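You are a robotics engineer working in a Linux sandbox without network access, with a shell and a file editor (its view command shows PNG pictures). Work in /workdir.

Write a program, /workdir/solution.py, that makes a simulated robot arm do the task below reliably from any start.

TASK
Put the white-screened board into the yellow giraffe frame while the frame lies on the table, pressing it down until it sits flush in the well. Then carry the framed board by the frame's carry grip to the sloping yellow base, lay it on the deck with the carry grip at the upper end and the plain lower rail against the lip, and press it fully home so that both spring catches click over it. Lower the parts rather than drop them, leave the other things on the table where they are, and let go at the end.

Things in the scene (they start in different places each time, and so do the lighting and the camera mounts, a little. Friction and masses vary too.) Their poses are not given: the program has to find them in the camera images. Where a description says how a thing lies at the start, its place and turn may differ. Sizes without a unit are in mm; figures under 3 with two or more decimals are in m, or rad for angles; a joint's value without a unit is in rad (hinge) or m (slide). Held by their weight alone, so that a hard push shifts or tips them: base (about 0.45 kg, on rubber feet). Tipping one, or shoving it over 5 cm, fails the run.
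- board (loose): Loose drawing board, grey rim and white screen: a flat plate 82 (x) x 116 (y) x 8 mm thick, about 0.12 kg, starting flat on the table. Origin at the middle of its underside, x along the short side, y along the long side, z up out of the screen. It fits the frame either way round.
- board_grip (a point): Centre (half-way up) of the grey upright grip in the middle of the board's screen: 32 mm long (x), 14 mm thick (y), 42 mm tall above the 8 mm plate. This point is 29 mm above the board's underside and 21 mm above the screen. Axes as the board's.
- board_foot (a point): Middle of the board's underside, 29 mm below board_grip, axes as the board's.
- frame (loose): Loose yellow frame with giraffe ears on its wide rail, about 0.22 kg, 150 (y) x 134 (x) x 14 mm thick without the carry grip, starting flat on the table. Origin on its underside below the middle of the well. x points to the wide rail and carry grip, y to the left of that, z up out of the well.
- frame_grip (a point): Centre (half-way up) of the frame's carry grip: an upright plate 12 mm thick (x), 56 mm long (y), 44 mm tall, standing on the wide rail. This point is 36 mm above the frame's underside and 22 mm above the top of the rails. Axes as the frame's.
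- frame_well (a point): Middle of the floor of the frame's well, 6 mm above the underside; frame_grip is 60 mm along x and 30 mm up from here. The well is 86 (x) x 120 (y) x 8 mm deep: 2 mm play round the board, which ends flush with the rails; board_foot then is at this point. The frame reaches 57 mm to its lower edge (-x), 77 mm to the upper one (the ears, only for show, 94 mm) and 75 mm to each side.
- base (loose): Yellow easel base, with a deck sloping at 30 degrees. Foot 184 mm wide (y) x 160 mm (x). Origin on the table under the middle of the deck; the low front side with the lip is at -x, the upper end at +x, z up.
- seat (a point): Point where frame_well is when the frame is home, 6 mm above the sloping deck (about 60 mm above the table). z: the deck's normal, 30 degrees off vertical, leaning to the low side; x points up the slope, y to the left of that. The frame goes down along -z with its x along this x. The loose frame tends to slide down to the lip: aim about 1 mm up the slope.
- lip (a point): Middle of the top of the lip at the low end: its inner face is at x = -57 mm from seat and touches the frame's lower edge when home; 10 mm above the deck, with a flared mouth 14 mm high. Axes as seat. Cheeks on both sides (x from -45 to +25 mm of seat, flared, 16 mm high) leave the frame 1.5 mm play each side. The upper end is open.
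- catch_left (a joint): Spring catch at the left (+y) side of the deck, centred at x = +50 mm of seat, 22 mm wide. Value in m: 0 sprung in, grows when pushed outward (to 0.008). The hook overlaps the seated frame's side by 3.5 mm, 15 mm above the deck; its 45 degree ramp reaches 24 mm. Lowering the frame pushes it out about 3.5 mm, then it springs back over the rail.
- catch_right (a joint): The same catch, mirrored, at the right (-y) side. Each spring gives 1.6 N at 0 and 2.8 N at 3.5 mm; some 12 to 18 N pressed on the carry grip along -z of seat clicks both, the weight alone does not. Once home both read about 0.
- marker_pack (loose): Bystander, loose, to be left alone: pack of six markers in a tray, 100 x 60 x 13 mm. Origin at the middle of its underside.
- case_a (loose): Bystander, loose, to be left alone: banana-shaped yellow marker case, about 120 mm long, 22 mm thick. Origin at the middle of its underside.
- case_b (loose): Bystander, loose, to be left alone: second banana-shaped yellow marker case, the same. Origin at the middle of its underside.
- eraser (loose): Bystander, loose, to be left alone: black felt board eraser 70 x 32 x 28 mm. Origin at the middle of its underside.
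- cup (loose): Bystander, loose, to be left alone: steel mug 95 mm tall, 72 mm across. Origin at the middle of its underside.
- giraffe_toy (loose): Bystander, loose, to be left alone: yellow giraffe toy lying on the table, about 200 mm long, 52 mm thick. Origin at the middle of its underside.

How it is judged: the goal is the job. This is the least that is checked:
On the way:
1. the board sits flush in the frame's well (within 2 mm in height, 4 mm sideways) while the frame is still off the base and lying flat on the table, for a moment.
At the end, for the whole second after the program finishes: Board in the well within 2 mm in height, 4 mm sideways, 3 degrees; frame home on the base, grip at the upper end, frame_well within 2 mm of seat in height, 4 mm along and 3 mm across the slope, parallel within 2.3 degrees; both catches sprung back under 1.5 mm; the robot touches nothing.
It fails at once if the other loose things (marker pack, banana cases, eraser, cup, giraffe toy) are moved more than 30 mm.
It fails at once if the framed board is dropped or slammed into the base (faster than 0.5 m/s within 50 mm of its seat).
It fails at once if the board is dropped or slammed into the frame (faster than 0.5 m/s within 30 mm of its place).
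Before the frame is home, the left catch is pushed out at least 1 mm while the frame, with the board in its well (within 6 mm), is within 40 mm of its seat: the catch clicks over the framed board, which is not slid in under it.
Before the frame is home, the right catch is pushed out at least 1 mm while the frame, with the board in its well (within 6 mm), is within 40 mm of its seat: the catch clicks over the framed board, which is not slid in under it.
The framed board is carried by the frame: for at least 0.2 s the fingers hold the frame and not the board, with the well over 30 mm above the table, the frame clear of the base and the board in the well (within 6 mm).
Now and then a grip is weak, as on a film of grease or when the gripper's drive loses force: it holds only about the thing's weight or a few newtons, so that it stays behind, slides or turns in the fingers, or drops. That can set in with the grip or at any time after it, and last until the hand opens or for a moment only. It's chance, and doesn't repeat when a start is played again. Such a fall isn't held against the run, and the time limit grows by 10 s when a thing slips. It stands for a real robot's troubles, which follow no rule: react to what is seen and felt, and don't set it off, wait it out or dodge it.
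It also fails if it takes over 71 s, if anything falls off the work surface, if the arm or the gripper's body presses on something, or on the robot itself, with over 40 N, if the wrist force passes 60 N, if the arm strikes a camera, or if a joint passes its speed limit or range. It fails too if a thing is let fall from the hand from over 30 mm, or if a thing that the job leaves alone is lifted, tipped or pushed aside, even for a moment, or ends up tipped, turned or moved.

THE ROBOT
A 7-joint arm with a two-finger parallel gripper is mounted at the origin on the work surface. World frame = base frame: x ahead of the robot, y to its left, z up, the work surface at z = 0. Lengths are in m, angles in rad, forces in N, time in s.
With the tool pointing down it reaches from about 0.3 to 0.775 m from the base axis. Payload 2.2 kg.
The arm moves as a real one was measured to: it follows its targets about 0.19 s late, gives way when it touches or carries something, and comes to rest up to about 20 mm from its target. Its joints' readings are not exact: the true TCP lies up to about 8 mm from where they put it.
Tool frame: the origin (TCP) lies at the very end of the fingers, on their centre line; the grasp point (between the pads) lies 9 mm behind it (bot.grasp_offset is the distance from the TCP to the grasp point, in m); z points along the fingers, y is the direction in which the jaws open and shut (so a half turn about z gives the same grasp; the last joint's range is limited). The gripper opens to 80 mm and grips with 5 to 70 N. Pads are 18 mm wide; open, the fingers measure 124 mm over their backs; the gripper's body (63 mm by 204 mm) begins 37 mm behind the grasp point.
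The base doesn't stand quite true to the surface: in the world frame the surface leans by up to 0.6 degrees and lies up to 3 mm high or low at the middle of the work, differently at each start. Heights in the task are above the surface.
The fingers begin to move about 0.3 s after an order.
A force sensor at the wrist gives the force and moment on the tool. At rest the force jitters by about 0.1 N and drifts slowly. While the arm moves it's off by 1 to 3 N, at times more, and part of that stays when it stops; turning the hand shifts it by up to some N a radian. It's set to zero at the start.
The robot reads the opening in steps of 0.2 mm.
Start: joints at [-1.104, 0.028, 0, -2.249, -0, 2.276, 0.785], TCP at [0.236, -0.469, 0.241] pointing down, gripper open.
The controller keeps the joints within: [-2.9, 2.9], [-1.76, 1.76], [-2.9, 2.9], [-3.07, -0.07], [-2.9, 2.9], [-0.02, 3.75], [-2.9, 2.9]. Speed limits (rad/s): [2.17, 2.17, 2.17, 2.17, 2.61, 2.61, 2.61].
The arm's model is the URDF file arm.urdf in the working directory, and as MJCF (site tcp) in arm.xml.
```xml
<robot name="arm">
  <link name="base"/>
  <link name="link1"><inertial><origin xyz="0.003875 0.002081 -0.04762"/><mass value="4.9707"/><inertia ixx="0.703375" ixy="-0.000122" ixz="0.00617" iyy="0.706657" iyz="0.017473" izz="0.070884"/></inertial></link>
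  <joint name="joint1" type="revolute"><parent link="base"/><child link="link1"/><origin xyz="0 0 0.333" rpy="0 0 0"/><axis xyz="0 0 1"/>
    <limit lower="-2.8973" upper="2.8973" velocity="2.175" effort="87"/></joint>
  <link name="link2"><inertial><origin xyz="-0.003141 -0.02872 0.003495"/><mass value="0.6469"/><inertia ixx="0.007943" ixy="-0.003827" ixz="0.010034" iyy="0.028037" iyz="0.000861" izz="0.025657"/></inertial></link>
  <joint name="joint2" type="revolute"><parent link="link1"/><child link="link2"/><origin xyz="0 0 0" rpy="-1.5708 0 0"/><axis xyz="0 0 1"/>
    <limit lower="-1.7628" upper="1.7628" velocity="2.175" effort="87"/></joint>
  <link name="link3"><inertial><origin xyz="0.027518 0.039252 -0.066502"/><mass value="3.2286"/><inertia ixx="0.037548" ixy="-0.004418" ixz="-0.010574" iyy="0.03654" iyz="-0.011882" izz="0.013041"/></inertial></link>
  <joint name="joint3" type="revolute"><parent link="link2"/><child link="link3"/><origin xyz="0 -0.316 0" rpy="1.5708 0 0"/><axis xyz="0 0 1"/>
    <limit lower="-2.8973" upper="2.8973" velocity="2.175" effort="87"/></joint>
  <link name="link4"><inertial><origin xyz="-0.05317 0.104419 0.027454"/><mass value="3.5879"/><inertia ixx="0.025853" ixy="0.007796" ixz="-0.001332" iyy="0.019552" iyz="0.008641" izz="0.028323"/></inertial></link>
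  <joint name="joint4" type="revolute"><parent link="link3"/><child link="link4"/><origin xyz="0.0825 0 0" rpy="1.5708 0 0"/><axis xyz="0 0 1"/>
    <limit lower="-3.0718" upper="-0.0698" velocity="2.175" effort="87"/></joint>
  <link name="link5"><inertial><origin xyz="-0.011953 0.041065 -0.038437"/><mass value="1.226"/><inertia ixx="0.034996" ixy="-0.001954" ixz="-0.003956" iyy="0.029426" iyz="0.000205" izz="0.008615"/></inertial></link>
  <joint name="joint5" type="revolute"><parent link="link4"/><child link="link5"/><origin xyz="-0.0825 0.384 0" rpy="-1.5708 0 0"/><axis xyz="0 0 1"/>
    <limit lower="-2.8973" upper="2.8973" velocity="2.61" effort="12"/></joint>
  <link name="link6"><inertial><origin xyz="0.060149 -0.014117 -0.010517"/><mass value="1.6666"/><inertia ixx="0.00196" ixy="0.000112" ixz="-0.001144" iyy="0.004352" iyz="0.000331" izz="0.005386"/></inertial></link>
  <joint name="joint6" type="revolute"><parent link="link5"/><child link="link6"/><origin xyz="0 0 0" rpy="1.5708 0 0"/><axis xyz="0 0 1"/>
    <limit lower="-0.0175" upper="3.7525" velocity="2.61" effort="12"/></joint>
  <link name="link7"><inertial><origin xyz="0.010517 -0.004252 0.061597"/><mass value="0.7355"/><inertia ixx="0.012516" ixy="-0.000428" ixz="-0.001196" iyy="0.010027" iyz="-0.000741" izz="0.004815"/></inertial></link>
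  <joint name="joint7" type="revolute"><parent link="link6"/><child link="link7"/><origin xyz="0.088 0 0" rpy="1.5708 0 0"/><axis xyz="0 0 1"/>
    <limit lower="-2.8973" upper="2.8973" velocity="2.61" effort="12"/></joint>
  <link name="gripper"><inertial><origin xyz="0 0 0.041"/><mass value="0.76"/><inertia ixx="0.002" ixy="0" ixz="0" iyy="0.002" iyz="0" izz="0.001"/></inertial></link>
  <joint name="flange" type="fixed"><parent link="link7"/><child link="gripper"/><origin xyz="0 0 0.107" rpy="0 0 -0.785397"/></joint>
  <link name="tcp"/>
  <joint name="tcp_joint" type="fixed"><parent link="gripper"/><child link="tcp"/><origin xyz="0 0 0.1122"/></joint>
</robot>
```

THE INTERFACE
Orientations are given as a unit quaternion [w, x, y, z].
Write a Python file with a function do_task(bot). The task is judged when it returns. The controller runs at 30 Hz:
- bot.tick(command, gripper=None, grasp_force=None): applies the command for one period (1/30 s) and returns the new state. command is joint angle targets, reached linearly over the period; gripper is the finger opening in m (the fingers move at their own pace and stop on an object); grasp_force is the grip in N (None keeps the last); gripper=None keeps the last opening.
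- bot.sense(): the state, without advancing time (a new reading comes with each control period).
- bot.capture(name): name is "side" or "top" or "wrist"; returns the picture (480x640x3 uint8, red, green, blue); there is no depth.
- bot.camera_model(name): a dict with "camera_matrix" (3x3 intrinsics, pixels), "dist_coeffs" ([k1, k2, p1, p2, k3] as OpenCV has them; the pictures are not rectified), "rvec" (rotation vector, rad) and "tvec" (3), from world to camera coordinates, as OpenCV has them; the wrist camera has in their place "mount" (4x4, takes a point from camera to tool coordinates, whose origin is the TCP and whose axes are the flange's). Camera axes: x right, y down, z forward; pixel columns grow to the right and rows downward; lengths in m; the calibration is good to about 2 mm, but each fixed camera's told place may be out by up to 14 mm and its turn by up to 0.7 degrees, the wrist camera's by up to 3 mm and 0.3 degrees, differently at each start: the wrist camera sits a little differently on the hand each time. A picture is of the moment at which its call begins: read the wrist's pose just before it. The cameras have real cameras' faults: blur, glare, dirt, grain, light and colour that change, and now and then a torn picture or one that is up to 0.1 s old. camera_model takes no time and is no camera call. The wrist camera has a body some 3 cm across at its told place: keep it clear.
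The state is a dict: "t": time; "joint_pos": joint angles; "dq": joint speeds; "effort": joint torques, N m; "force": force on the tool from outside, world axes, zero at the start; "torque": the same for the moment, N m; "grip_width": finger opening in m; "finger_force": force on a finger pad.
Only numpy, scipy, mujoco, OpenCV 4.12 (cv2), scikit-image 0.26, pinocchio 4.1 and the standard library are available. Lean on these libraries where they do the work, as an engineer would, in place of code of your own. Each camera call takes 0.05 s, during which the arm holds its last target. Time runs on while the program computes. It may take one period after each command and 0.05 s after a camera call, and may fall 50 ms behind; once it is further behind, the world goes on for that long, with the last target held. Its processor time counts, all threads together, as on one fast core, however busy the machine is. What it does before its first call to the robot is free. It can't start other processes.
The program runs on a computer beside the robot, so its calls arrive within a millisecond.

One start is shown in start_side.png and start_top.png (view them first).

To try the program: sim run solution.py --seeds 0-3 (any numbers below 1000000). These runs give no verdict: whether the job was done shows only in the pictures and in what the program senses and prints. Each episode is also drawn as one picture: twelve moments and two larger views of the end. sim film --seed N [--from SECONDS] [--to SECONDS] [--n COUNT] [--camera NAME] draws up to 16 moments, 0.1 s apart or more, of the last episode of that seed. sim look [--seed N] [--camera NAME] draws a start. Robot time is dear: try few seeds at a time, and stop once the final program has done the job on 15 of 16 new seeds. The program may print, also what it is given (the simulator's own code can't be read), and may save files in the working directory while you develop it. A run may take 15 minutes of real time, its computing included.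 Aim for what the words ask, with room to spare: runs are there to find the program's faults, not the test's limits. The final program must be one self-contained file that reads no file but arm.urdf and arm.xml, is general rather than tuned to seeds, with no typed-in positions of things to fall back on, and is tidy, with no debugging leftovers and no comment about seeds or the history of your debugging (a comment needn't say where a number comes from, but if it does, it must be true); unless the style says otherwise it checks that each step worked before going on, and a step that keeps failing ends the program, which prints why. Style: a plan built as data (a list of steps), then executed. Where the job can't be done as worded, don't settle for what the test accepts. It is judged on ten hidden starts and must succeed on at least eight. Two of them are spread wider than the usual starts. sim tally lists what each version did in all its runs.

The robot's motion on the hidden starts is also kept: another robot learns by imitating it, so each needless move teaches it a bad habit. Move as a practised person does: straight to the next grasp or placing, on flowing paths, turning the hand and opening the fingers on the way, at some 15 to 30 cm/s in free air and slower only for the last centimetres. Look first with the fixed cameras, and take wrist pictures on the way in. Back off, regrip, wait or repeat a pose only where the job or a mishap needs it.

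```bash
cd /workdir; ls -la; cat arm.xml; sim --help; nproc
```

View /workdir/start_side.png

View /workdir/start_top.png

```text
total 652
drwxr-xr-x  3 agent agent   4096 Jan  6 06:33 .
drwxr-xr-x 23 root  root    4096 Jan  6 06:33 ..
-rw-r--r--  1 agent agent   3571 Jan  1  1970 arm.urdf
-rw-r--r--  1 agent agent   2543 Jan  1  1970 arm.xml
drwxr-xr-x  2 agent agent   4096 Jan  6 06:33 pics
-rw-r--r--  1 agent agent 308883 Jan  1  1970 start_side.png
-rw-r--r--  1 agent agent 334019 Jan  1  1970 start_top.png
<mujoco model="arm">
  <compiler angle="radian" eulerseq="XYZ"/>
  <worldbody>
    <body name="link1" pos="0 0 0.333" euler="0 0 0">
      <joint name="joint1" axis="0 0 1" range="-2.8973 2.8973" armature="0.0796"/>
      <inertial pos="0.003875 0.002081 -0.04762" mass="4.9707" fullinertia="0.703375 0.706657 0.070884 -0.000122 0.00617 0.017473"/>
      <body name="link2" pos="0 0 0" euler="-1.5708 0 0">
        <joint name="joint2" axis="0 0 1" range="-1.7628 1.7628" armature="0.0638"/>
        <inertial pos="-0.003141 -0.02872 0.003495" mass="0.6469" fullinertia="0.007943 0.028037 0.025657 -0.003827 0.010034 0.000861"/>
        <body name="link3" pos="0 -0.316 0" euler="1.5708 0 0">
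          <joint name="joint3" axis="0 0 1" range="-2.8973 2.8973" armature="0.0486"/>
          <inertial pos="0.027518 0.039252 -0.066502" mass="3.2286" fullinertia="0.037548 0.03654 0.013041 -0.004418 -0.010574 -0.011882"/>
          <body name="link4" pos="0.0825 0 0" euler="1.5708 0 0">
            <joint name="joint4" axis="0 0 1" range="-3.0718 -0.0698" armature="0.003"/>
            <inertial pos="-0.05317 0.104419 0.027454" mass="3.5879" fullinertia="0.025853 0.019552 0.028323 0.007796 -0.001332 0.008641"/>
            <body name="link5" pos="-0.0825 0.384 0" euler="-1.5708 0 0">
              <joint name="joint5" axis="0 0 1" range="-2.8973 2.8973" armature="0.0366"/>
              <inertial pos="-0.011953 0.041065 -0.038437" mass="1.226" fullinertia="0.034996 0.029426 0.008615 -0.001954 -0.003956 0.000205"/>
              <body name="link6" pos="0 0 0" euler="1.5708 0 0">
                <joint name="joint6" axis="0 0 1" range="-0.0175 3.7525" armature="0.018"/>
                <inertial pos="0.060149 -0.014117 -0.010517" mass="1.6666" fullinertia="0.00196 0.004352 0.005386 0.000112 -0.001144 0.000331"/>
                <body name="link7" pos="0.088 0 0" euler="1.5708 0 0">
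                  <joint name="joint7" axis="0 0 1" range="-2.8973 2.8973" armature="0.0182"/>
                  <inertial pos="0.010517 -0.004252 0.061597" mass="0.7355" fullinertia="0.012516 0.010027 0.004815 -0.000428 -0.001196 -0.000741"/>
                  <body name="gripper" pos="0 0 0.107" euler="0 0 -0.785397">
                    <inertial pos="0 0 0.041" mass="0.76" diaginertia="0.002 0.002 0.001"/>
                    <site name="tcp" pos="0 0 0.1122"/>
                  </body>
                </body>
              </body>
            </body>
          </body>
        </body>
      </body>
    </body>
  </worldbody>
</mujoco>usage: sim [-h] {run,look,film,tally} ...

positional arguments:
  {run,look,film,tally}

options:
  -h, --help            show this help message and exit
4
```

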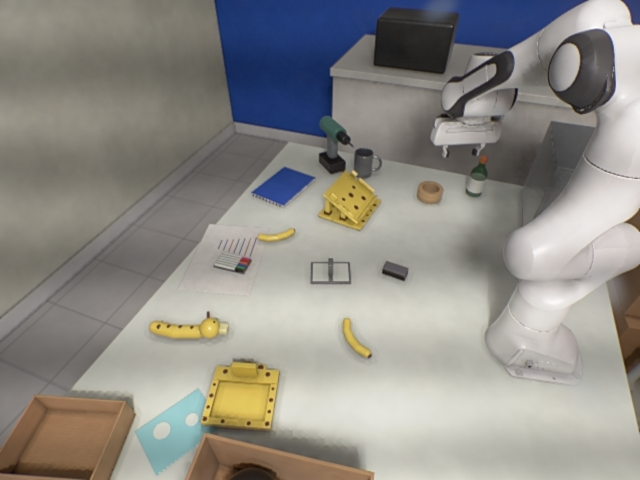

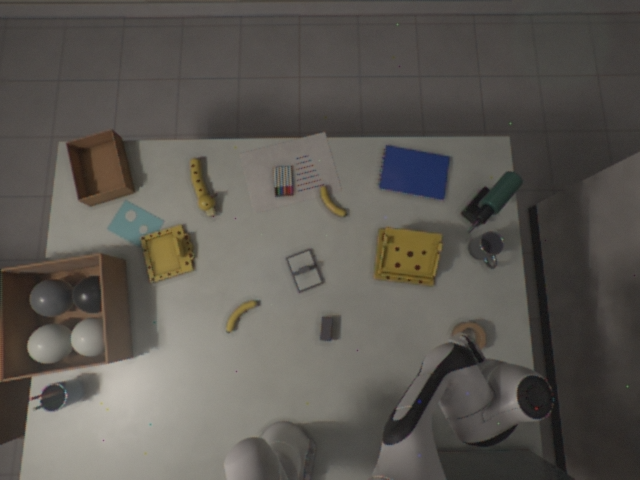

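```bash
cd /workdir; for c in run look film tally; do sim $c --help; done; ls pics; sim tally; python -c "import cv2,mujoco;print(cv2.__version__,mujoco.__version__)"; python -c "import matplotlib"
```

```bash
cd /workdir; for s in 1 2 3 4 5 6; do sim look --seed $s --camera top; done; sim look --seed 1 --camera wrist; ls pics
```

```text
usage: sim run [-h] [--seeds SEEDS] [--film] program

positional arguments:
  program

options:
  -h, --help     show this help message and exit
  --seeds SEEDS
  --film
usage: sim look [-h] [--seed SEED] [--camera CAMERA]

options:
  -h, --help       show this help message and exit
  --seed SEED
  --camera CAMERA
usage: sim film [-h] [--seed SEED] [--from START] [--to STOP] [--n N]
                [--camera CAMERA]

options:
  -h, --help       show this help message and exit
  --seed SEED
  --from START
  --to STOP
  --n N
  --camera CAMERA
usage: sim tally [-h] [program]

positional arguments:
  program

options:
  -h, --help  show this help message and exit
no runs yet
4.12.0 3.10.0
Traceback (most recent call last):
  File "<string>", line 1, in <module>
    import matplotlib
ModuleNotFoundError: No module named 'matplotlib'
```

```text
picture: /workdir/pics/look_1.png
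picture: /workdir/pics/look_2.png
picture: /workdir/pics/look_3.png
picture: /workdir/pics/look_4.png
picture: /workdir/pics/look_5.png
picture: /workdir/pics/look_6.png
picture: /workdir/pics/look_7.png
look_1.png
look_2.png
look_3.png
look_4.png
look_5.png
look_6.png
look_7.png
```

```bash
cd /workdir; python -c "
import cv2,numpy as np
im=[cv2.imread(f'pics/look_{i}.png') for i in range(1,8)]
print([i.shape for i in im])
cv2.imwrite('m.png',np.vstack([np.hstack(im[0:3]),np.hstack(im[3:6])]))"
```

View /workdir/m.png

View /workdir/pics/look_7.png

```text
[(480, 640, 3), (480, 640, 3), (480, 640, 3), (480, 640, 3), (480, 640, 3), (480, 640, 3), (480, 640, 3)]
```

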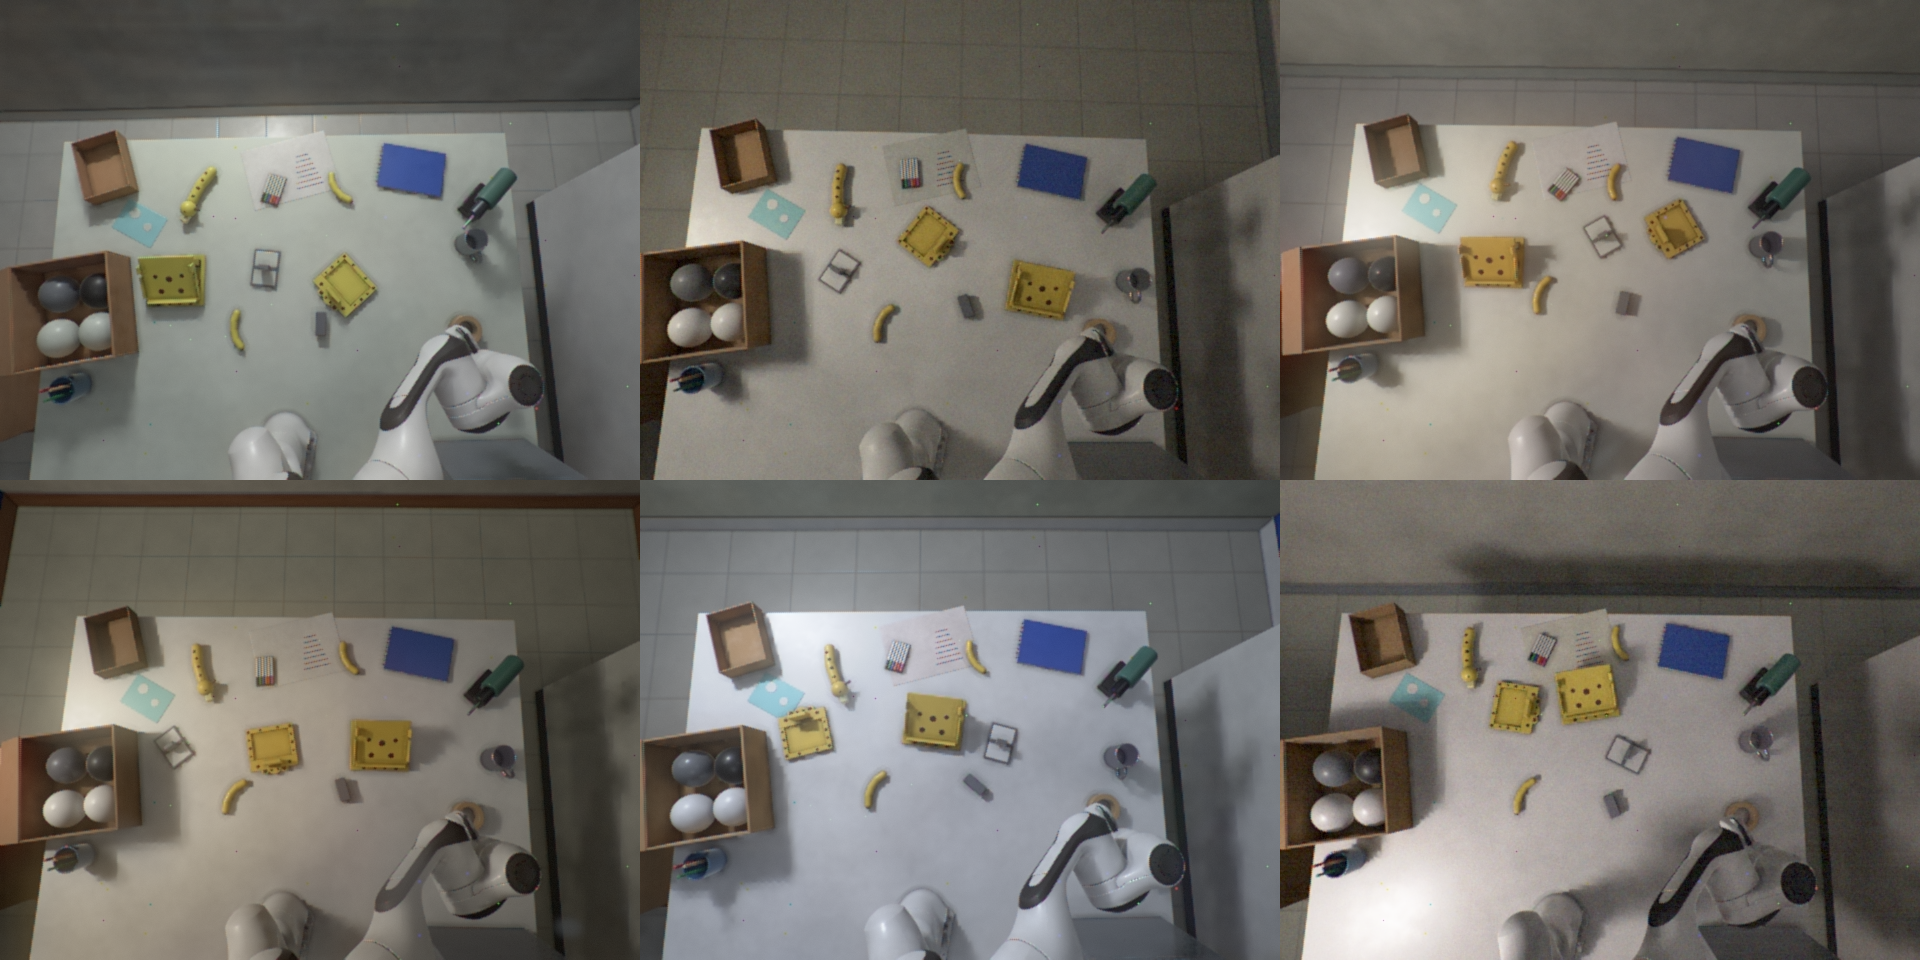

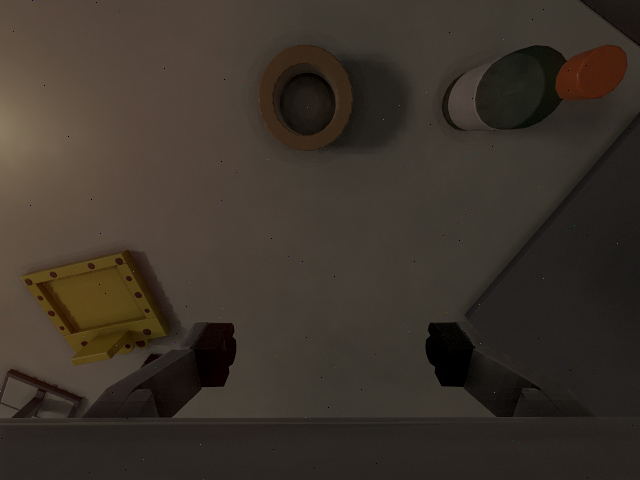

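```bash
cd /workdir; mkdir -p dev data; cat > dev/grab.py <<'E'
import pickle, time, os, numpy as np
def do_task(bot):
    d={'s':bot.sense(),'go':bot.grasp_offset}
    for n in ('top','side','wrist'):
        d[n+'_m']=bot.camera_model(n)
        d[n]=[bot.capture(n) for _ in range(3)]
    k=len([f for f in os.listdir('/workdir/data') if f.startswith('start')])
    pickle.dump(d,open(f'/workdir/data/start_{time.time_ns()}.pk','wb'))
    print(d['s'],d['go'],d['top_m'],d['side_m'],d['wrist_m'], [a for a in dir(bot) if not a.startswith('_')])
E
time sim run dev/grab.py --seeds 0-1; ls data pics
```

```text
seed 0: ran (1.75 s)
  peaks (forces smoothed over 0.04 s; joint_speed as a share of its limit): {'wrist_N': 0.06, 'joint_speed': 0.0}
  printed:
    {'t': 0.0, 'joint_pos': array([-1.10411977e+00,  3.19028425e-02,  1.37866545e-04, -2.24851947e+00,
           -1.41586370e-07,  2.27623809e+00,  7.85437198e-01]), 'dq': array([-1.25337106e-03, -3.80893084e-04, -1.20160067e-03, -2.20199661e-05,
            3.31083884e-04,  2.01481963e-03,  2.84652235e-04]), 'effort': array([-7.34896370e-02, -2.97553064e+01, -3.28011172e-02,  2.12696075e+01,
            4.79714623e-01,  2.38959691e+00,  5.73272325e-03]), 'force': array([0., 0., 0.]), 'torque': array([-0.0029029 , -0.0018777 , -0.00436642]), 'finger_force': 0.0, 'grip_width': 0.08058000000000001} 0.0088 {'camera_matrix': array([[390.7 ,   0.  , 324.14],
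           [  0.  , 390.15, 242.49],
           [  0.  ,   0.  ,   1.  ]]), 'dist_coeffs': array([-0.05513,  0.06234, -0.00062,  0.00087, -0.02063]), 'rvec': array([ 2.12182419, -2.15034051,  0.16852123]), 'tvec': array([-0.12715444,  0.57972054,  1.13050036])} {'camera_matrix': array([[392.58,   0.  , 317.79],
           [  0.  , 392.03, 239.69],
           [  0.  ,   0.  ,   1.  ]]), 'dist_coeffs': array([-0.05533,  0.06123, -0.00026,  0.00124, -0.02078]), 'rvec': array([ 0.51750653, -2.72070594,  1.18238757]), 'tvec': array([0.48084847, 0.27852673, 0.95739619])} {'camera_matrix': array([[268.51333333,   0.        , 319.5       ],
           [  0.        , 268.51333333, 239.5       ],
           [  0.        ,   0.        ,   1.        ]]), 'dist_coeffs': array([0., 0., 0., 0., 0.]), 'mount': array([[ 7.72644040e-04, -9.37958000e-01, -3.46748026e-01,
             7.52774749e-02],
           [ 9.99999529e-01,  5.21034006e-04,  8.18853002e-04,
            -5.92156572e-03],
           [-5.87382211e-04, -3.46748496e-01,  9.37957961e-01,
            -9.15106889e-02],
           [ 0.00000000e+00,  0.00000000e+00,  0.00000000e+00,
             1.00000000e+00]])} ['Unreachable', 'camera_model', 'capture', 'grasp_offset', 'sense', 'tick']
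seed 1: ran (1.75 s)
  peaks (forces smoothed over 0.04 s; joint_speed as a share of its limit): {'wrist_N': 0.05, 'joint_speed': 0.0}
  printed:
    {'t': 0.0, 'joint_pos': array([-1.10409589e+00,  3.19225623e-02,  1.04501846e-04, -2.24854191e+00,
            6.46965088e-06,  2.27630057e+00,  7.85390020e-01]), 'dq': array([-0.00106481, -0.00026271,  0.00087456,  0.00096953,  0.00081258,
            0.00100051,  0.00040528]), 'effort': array([ 2.23157627e-01, -2.97891774e+01,  2.55991092e-01,  2.12557620e+01,
            4.80786100e-01,  2.38798703e+00,  5.57402079e-03]), 'force': array([0., 0., 0.]), 'torque': array([ 0.00430883, -0.00985839,  0.00291671]), 'finger_force': 0.0, 'grip_width': 0.08058000000000001} 0.0088 {'camera_matrix': array([[390.7 ,   0.  , 324.14],
           [  0.  , 390.15, 242.49],
           [  0.  ,   0.  ,   1.  ]]), 'dist_coeffs': array([-0.05513,  0.06234, -0.00062,  0.00087, -0.02063]), 'rvec': array([ 2.1118646 , -2.1554159 ,  0.16559802]), 'tvec': array([-0.09853582,  0.56645894,  1.1462735 ])} {'camera_matrix': array([[392.58,   0.  , 317.79],
           [  0.  , 392.03, 239.69],
           [  0.  ,   0.  ,   1.  ]]), 'dist_coeffs': array([-0.05533,  0.06123, -0.00026,  0.00124, -0.02078]), 'rvec': array([ 0.4549853 , -2.72678194,  1.17995296]), 'tvec': array([0.49324935, 0.25643427, 0.98086836])} {'camera_matrix': array([[268.51333333,   0.        , 319.5       ],
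           [  0.        , 268.51333333, 239.5       ],
           [  0.        ,   0.        ,   1.        ]]), 'dist_coeffs': array([0., 0., 0., 0., 0.]), 'mount': array([[ 7.72644040e-04, -9.37958000e-01, -3.46748026e-01,
             7.52774913e-02],
           [ 9.99999529e-01,  5.21034006e-04,  8.18853002e-04,
            -5.92359771e-03],
           [-5.87382211e-04, -3.46748496e-01,  9.37957961e-01,
            -9.15088394e-02],
           [ 0.00000000e+00,  0.00000000e+00,  0.00000000e+00,
             1.00000000e+00]])} ['Unreachable', 'camera_model', 'capture', 'grasp_offset', 'sense', 'tick']
2 run
data:
start_1799217260621651566.pk
start_1799217261246012912.pk

pics:
look_1.png
look_2.png
look_3.png
look_4.png
look_5.png
look_6.png
look_7.png

real	0m6.233s
user	0m0.030s
sys	0m0.008s
```

```bash
cd /workdir; sed -i '/print(d/d' dev/grab.py; sim run dev/grab.py --seeds 2-11 | tail -1; i=0; for f in $(ls data/start_1*.pk); do mv $f data/s$i.pk; i=$((i+1)); done
cat > dev/rect.py <<'E'
import pickle,cv2,numpy as np
def rect(im,m,z,res=0.002):
    xs=np.arange(0.85,0.2,-res); ys=np.arange(0.55,-0.55,-res)
    Y,X=np.meshgrid(ys,xs)
    P=np.stack([X,Y,X*0+z],-1).reshape(-1,3)
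    uv=cv2.projectPoints(P,m['rvec'],m['tvec'],m['camera_matrix'],m['dist_coeffs'])[0].reshape(*X.shape,2).astype('f')
    return cv2.remap(im,uv,None,cv2.INTER_CUBIC)
ims=[]
for i in range(12):
    d=pickle.load(open(f'data/s{i}.pk','rb'))
    ims.append(rect(d['top'][0],d['top_m'],0.01)[...,::-1])
    if i==0:
        for n in('top','side'):
            m=d[n+'_m'];R=cv2.Rodrigues(m['rvec'])[0];print(-R.T@m['tvec'])
cv2.imwrite('m.png',np.vstack([np.hstack(ims[k:k+3]) for k in range(0,12,3)]))
E
python dev/rect.py
```

View /workdir/m.png

```text
10 run
[ 0.37207507 -0.11651937  1.22168382]
[0.28615524 0.67030186 0.86021323]
```

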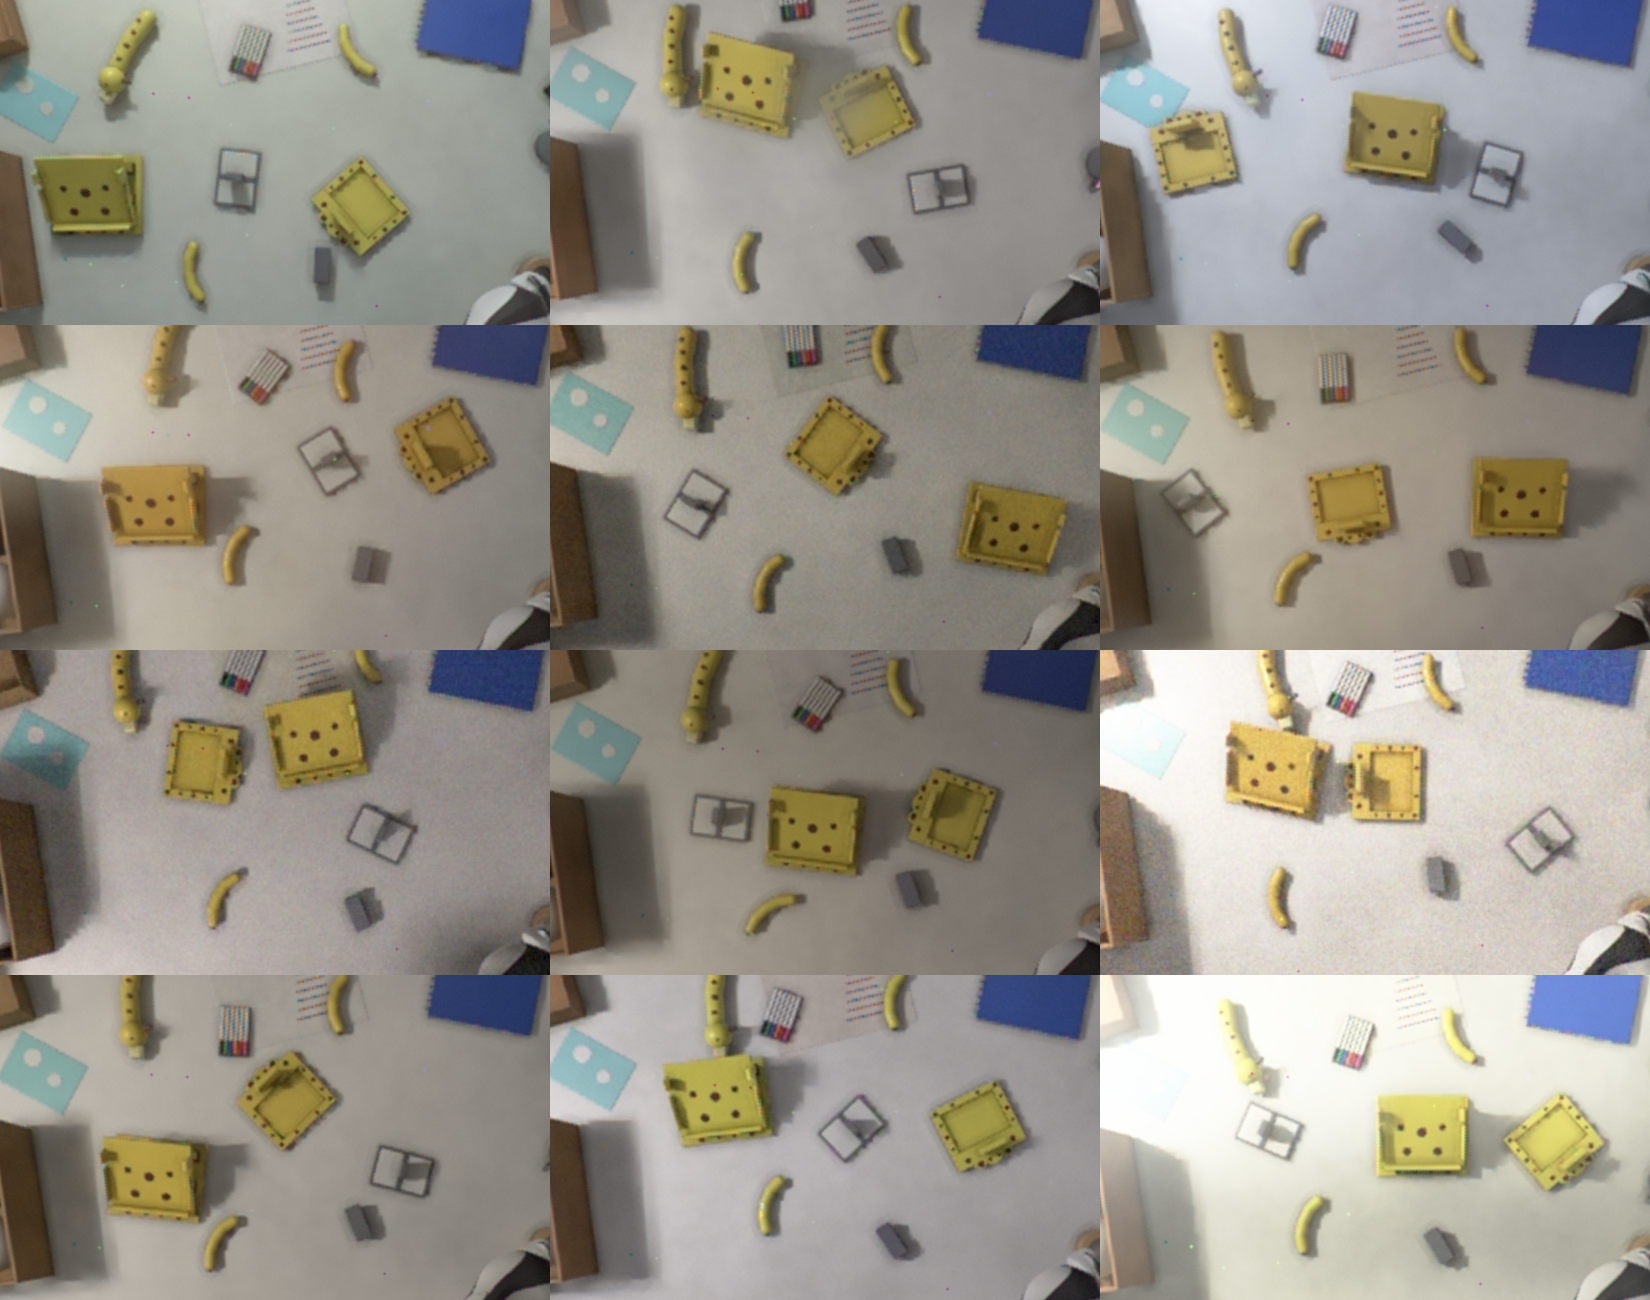

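```bash
cd /workdir; cat > dev/kin.py <<'E'
import numpy as np, mujoco
from scipy.spatial.transform import Rotation as Rot
M=mujoco.MjModel.from_xml_path('/workdir/arm.xml'); D=mujoco.MjData(M)
def fk(q):
    D.qpos[:]=q; mujoco.mj_kinematics(M,D); T=np.eye(4); T[:3,:3]=D.site_xmat[0].reshape(3,3); T[:3,3]=D.site_xpos[0]; return T
def jac(q):
    fk(q); mujoco.mj_comPos(M,D); J=np.zeros((6,7)); mujoco.mj_jacSite(M,D,J[:3],J[3:],0); return J
def ik(T,q):
    q=q.copy()
    for i in range(30):
        C=fk(q); e=np.r_[T[:3,3]-C[:3,3],Rot.from_matrix(T[:3,:3]@C[:3,:3].T).as_rotvec()]
        if np.abs(e).max()<1e-6: break
        J=jac(q); idx=[0,1,3,4,5,6]
        d=np.linalg.solve(J[:,idx],e); q[idx]+=d*min(1,0.3/np.abs(d).max())
    return q
def down(x,y,z,yaw,tilt=0):
    T=np.eye(4); T[:3,:3]=(Rot.from_euler('y',-tilt)*Rot.from_euler('z',yaw)*Rot.from_euler('x',np.pi)).as_matrix(); T[:3,3]=x,y,z; return T
E
cat > dev/survey.py <<'E'
import pickle, numpy as np
exec(open('/workdir/dev/kin.py').read())
def do_task(bot):
    log=[];pics=[]
    st={'q':bot.sense()['joint_pos'].copy()}
    def tick(q,**k):
        s=bot.tick(q,**k); log.append((q.copy(),s)); st['q']=q
    def go(T,dur,name,**k):
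        q0=st['q']; q1=ik(T,q0); n=int(dur*30)
        for i in range(1,n+1):
            u=i/n; tick(q0+(q1-q0)*(10*u**3-15*u**4+6*u**5),**k)
        for i in range(20): tick(q1)
        s=bot.sense(); pics.append((name,s,bot.capture('wrist')))
        print(name,np.round((fk(s['joint_pos'])-T)[:3,3]*1e3,1),np.round((s['joint_pos']-q1)*1e3,1),np.round(s['force'],1))
    go(down(.44,-.17,.2,0),2,'frame')
    go(down(.42,-.17,.09,0),1.2,'frame')
    go(down(.44,-.17,.09,-.8),1.2,'frame')
    go(down(.44,-.17,.09,.8),1.8,'frame',gripper=0.03)
    go(down(.44,-.17,.09,2.0),1.5,'frame')
    go(down(.38,-.17,.12,0,.6),2.2,'frame')
    go(down(.49,.07,.15,0),1.5,'board',gripper=0.0)
    go(down(.49,.07,.075,0),1,'board',gripper=0.05)
    go(down(.49,.07,.075,1.3),1.5,'board')
    go(down(.46,.2,.22,1.5),1.5,'base',gripper=0.08)
    go(down(.46,.33,.22,0),2,'base')
    go(down(.40,.33,.17,0,.52),1.5,'base')
    go(down(.42,.33,.20,1.57,.52),2,'base')
    go(down(.42,.33,.20,-1.2,.52),3,'base')
    go(down(.52,.30,.20,0,-.3),2,'base')
    go(down(.46,.15,.16,-1.3,0),2,'base')
    pickle.dump((log,pics,bot.camera_model('wrist')),open('/workdir/data/survey.pk','wb'))
E
sim run dev/survey.py --seeds 1
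python -c "
import pickle,cv2,numpy as np
log,pics,m=pickle.load(open('data/survey.pk','rb'))
im=[p[2][...,::-1] for p in pics]
cv2.imwrite('m.png',np.vstack([np.hstack(im[k:k+3]) for k in (0,3,6)]))
cv2.imwrite('m2.png',np.vstack([np.hstack(im[k:k+3]) for k in (10,13)]))"
```

View /workdir/m.png

View /workdir/m2.png

```text
seed 1: ran (40.67 s)
  peaks (forces smoothed over 0.04 s; joint_speed as a share of its limit): {'wrist_N': 1.66, 'joint_speed': 0.99}
  printed:
    frame [ 3.9 -0.6 -6.7] [ -3.5  33.3   5.3  26.   -0.  -15.5  22.6] [ 0.1  0.6 -0.3]
    frame [ 1.4  4.1 -2.6] [ 12.4  10.1  -2.7  10.9   0.  -16.7  27.3] [ 0.2  0.8 -0.1]
    frame [-6.4 -2.2 -1.5] [ -2.7  -6.1  -6.  -15.6   0.1   7.8 -26.7] [-0.2  0.4  0. ]
    frame [-5.3 -0.1 -1.3] [  2.2  -6.2  -5.9 -15.2   0.1   7.8  19.3] [-0.2  1.1  0.1]
    frame [-5.6  0.  -1.8] [  2.2  -5.   -5.9 -15.2   0.1   7.8  19.2] [-0.3  0.9  0.1]
    frame [ 3.4 -3.3 -8.6] [ -6.9  36.7  -5.9  18.8 -16.2 -18.8   1.6] [ 0.3  0.8 -0.1]
    board [-3.6  1.7 -3.3] [  0.   -5.1   2.1 -23.6  25.4  33.5 -33.5] [0.1 0.4 0.1]
    board [-5.6  0.6 -2.3] [  0.   -1.8   1.9  -8.3  25.5  -6.5 -33.1] [0.4 0.9 0.2]
    board [-5.5  0.5 -2.3] [ 0.  -1.9  1.9 -8.3 13.7 -6.5 15. ] [-0.3  0.9 -0.3]
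    base [ 2.6  0.5 -8.3] [ -5.3  17.6   1.9  -5.3  13.7  31.9 -27.3] [-0.3  0.8 -0. ]
    base [-2.1 -2.6 -4.8] [ -5.8  -7.3   1.9 -27.8  13.7  33.9 -29.7] [0.4 0.6 0.1]
    base [ 5.1  0.5 -8.4] [ -1.5  32.6   1.8  22.9  24.6 -13.8 -33.8] [ 0.3  0.6 -0.1]
    base [ -4.    3.1 -10.4] [ 11.   22.2  -6.4   1.1 -22.   12.7  43. ] [-0.5  0.9 -0.2]
    base [-2.7  1.8 -9.8] [   8.9   21.4   -7.8    1.4   -9.8   12.7 -634.9] [-0.5  0.2  0.2]
    base [-1.8 -1.9 -5.4] [ 16.  -10.3 -10.7 -31.1 -18.4  36.4  27.5] [ 0.2  0.4 -0.1]
    base [ 1.9  3.7 -7.9] [ 15.8  33.9 -12.5  27.1  24.4 -19.3 -30.9] [0.2 0.1 0.3]
seed 1 drawn, picture: /workdir/pics/film_13_1.png
1 run
```

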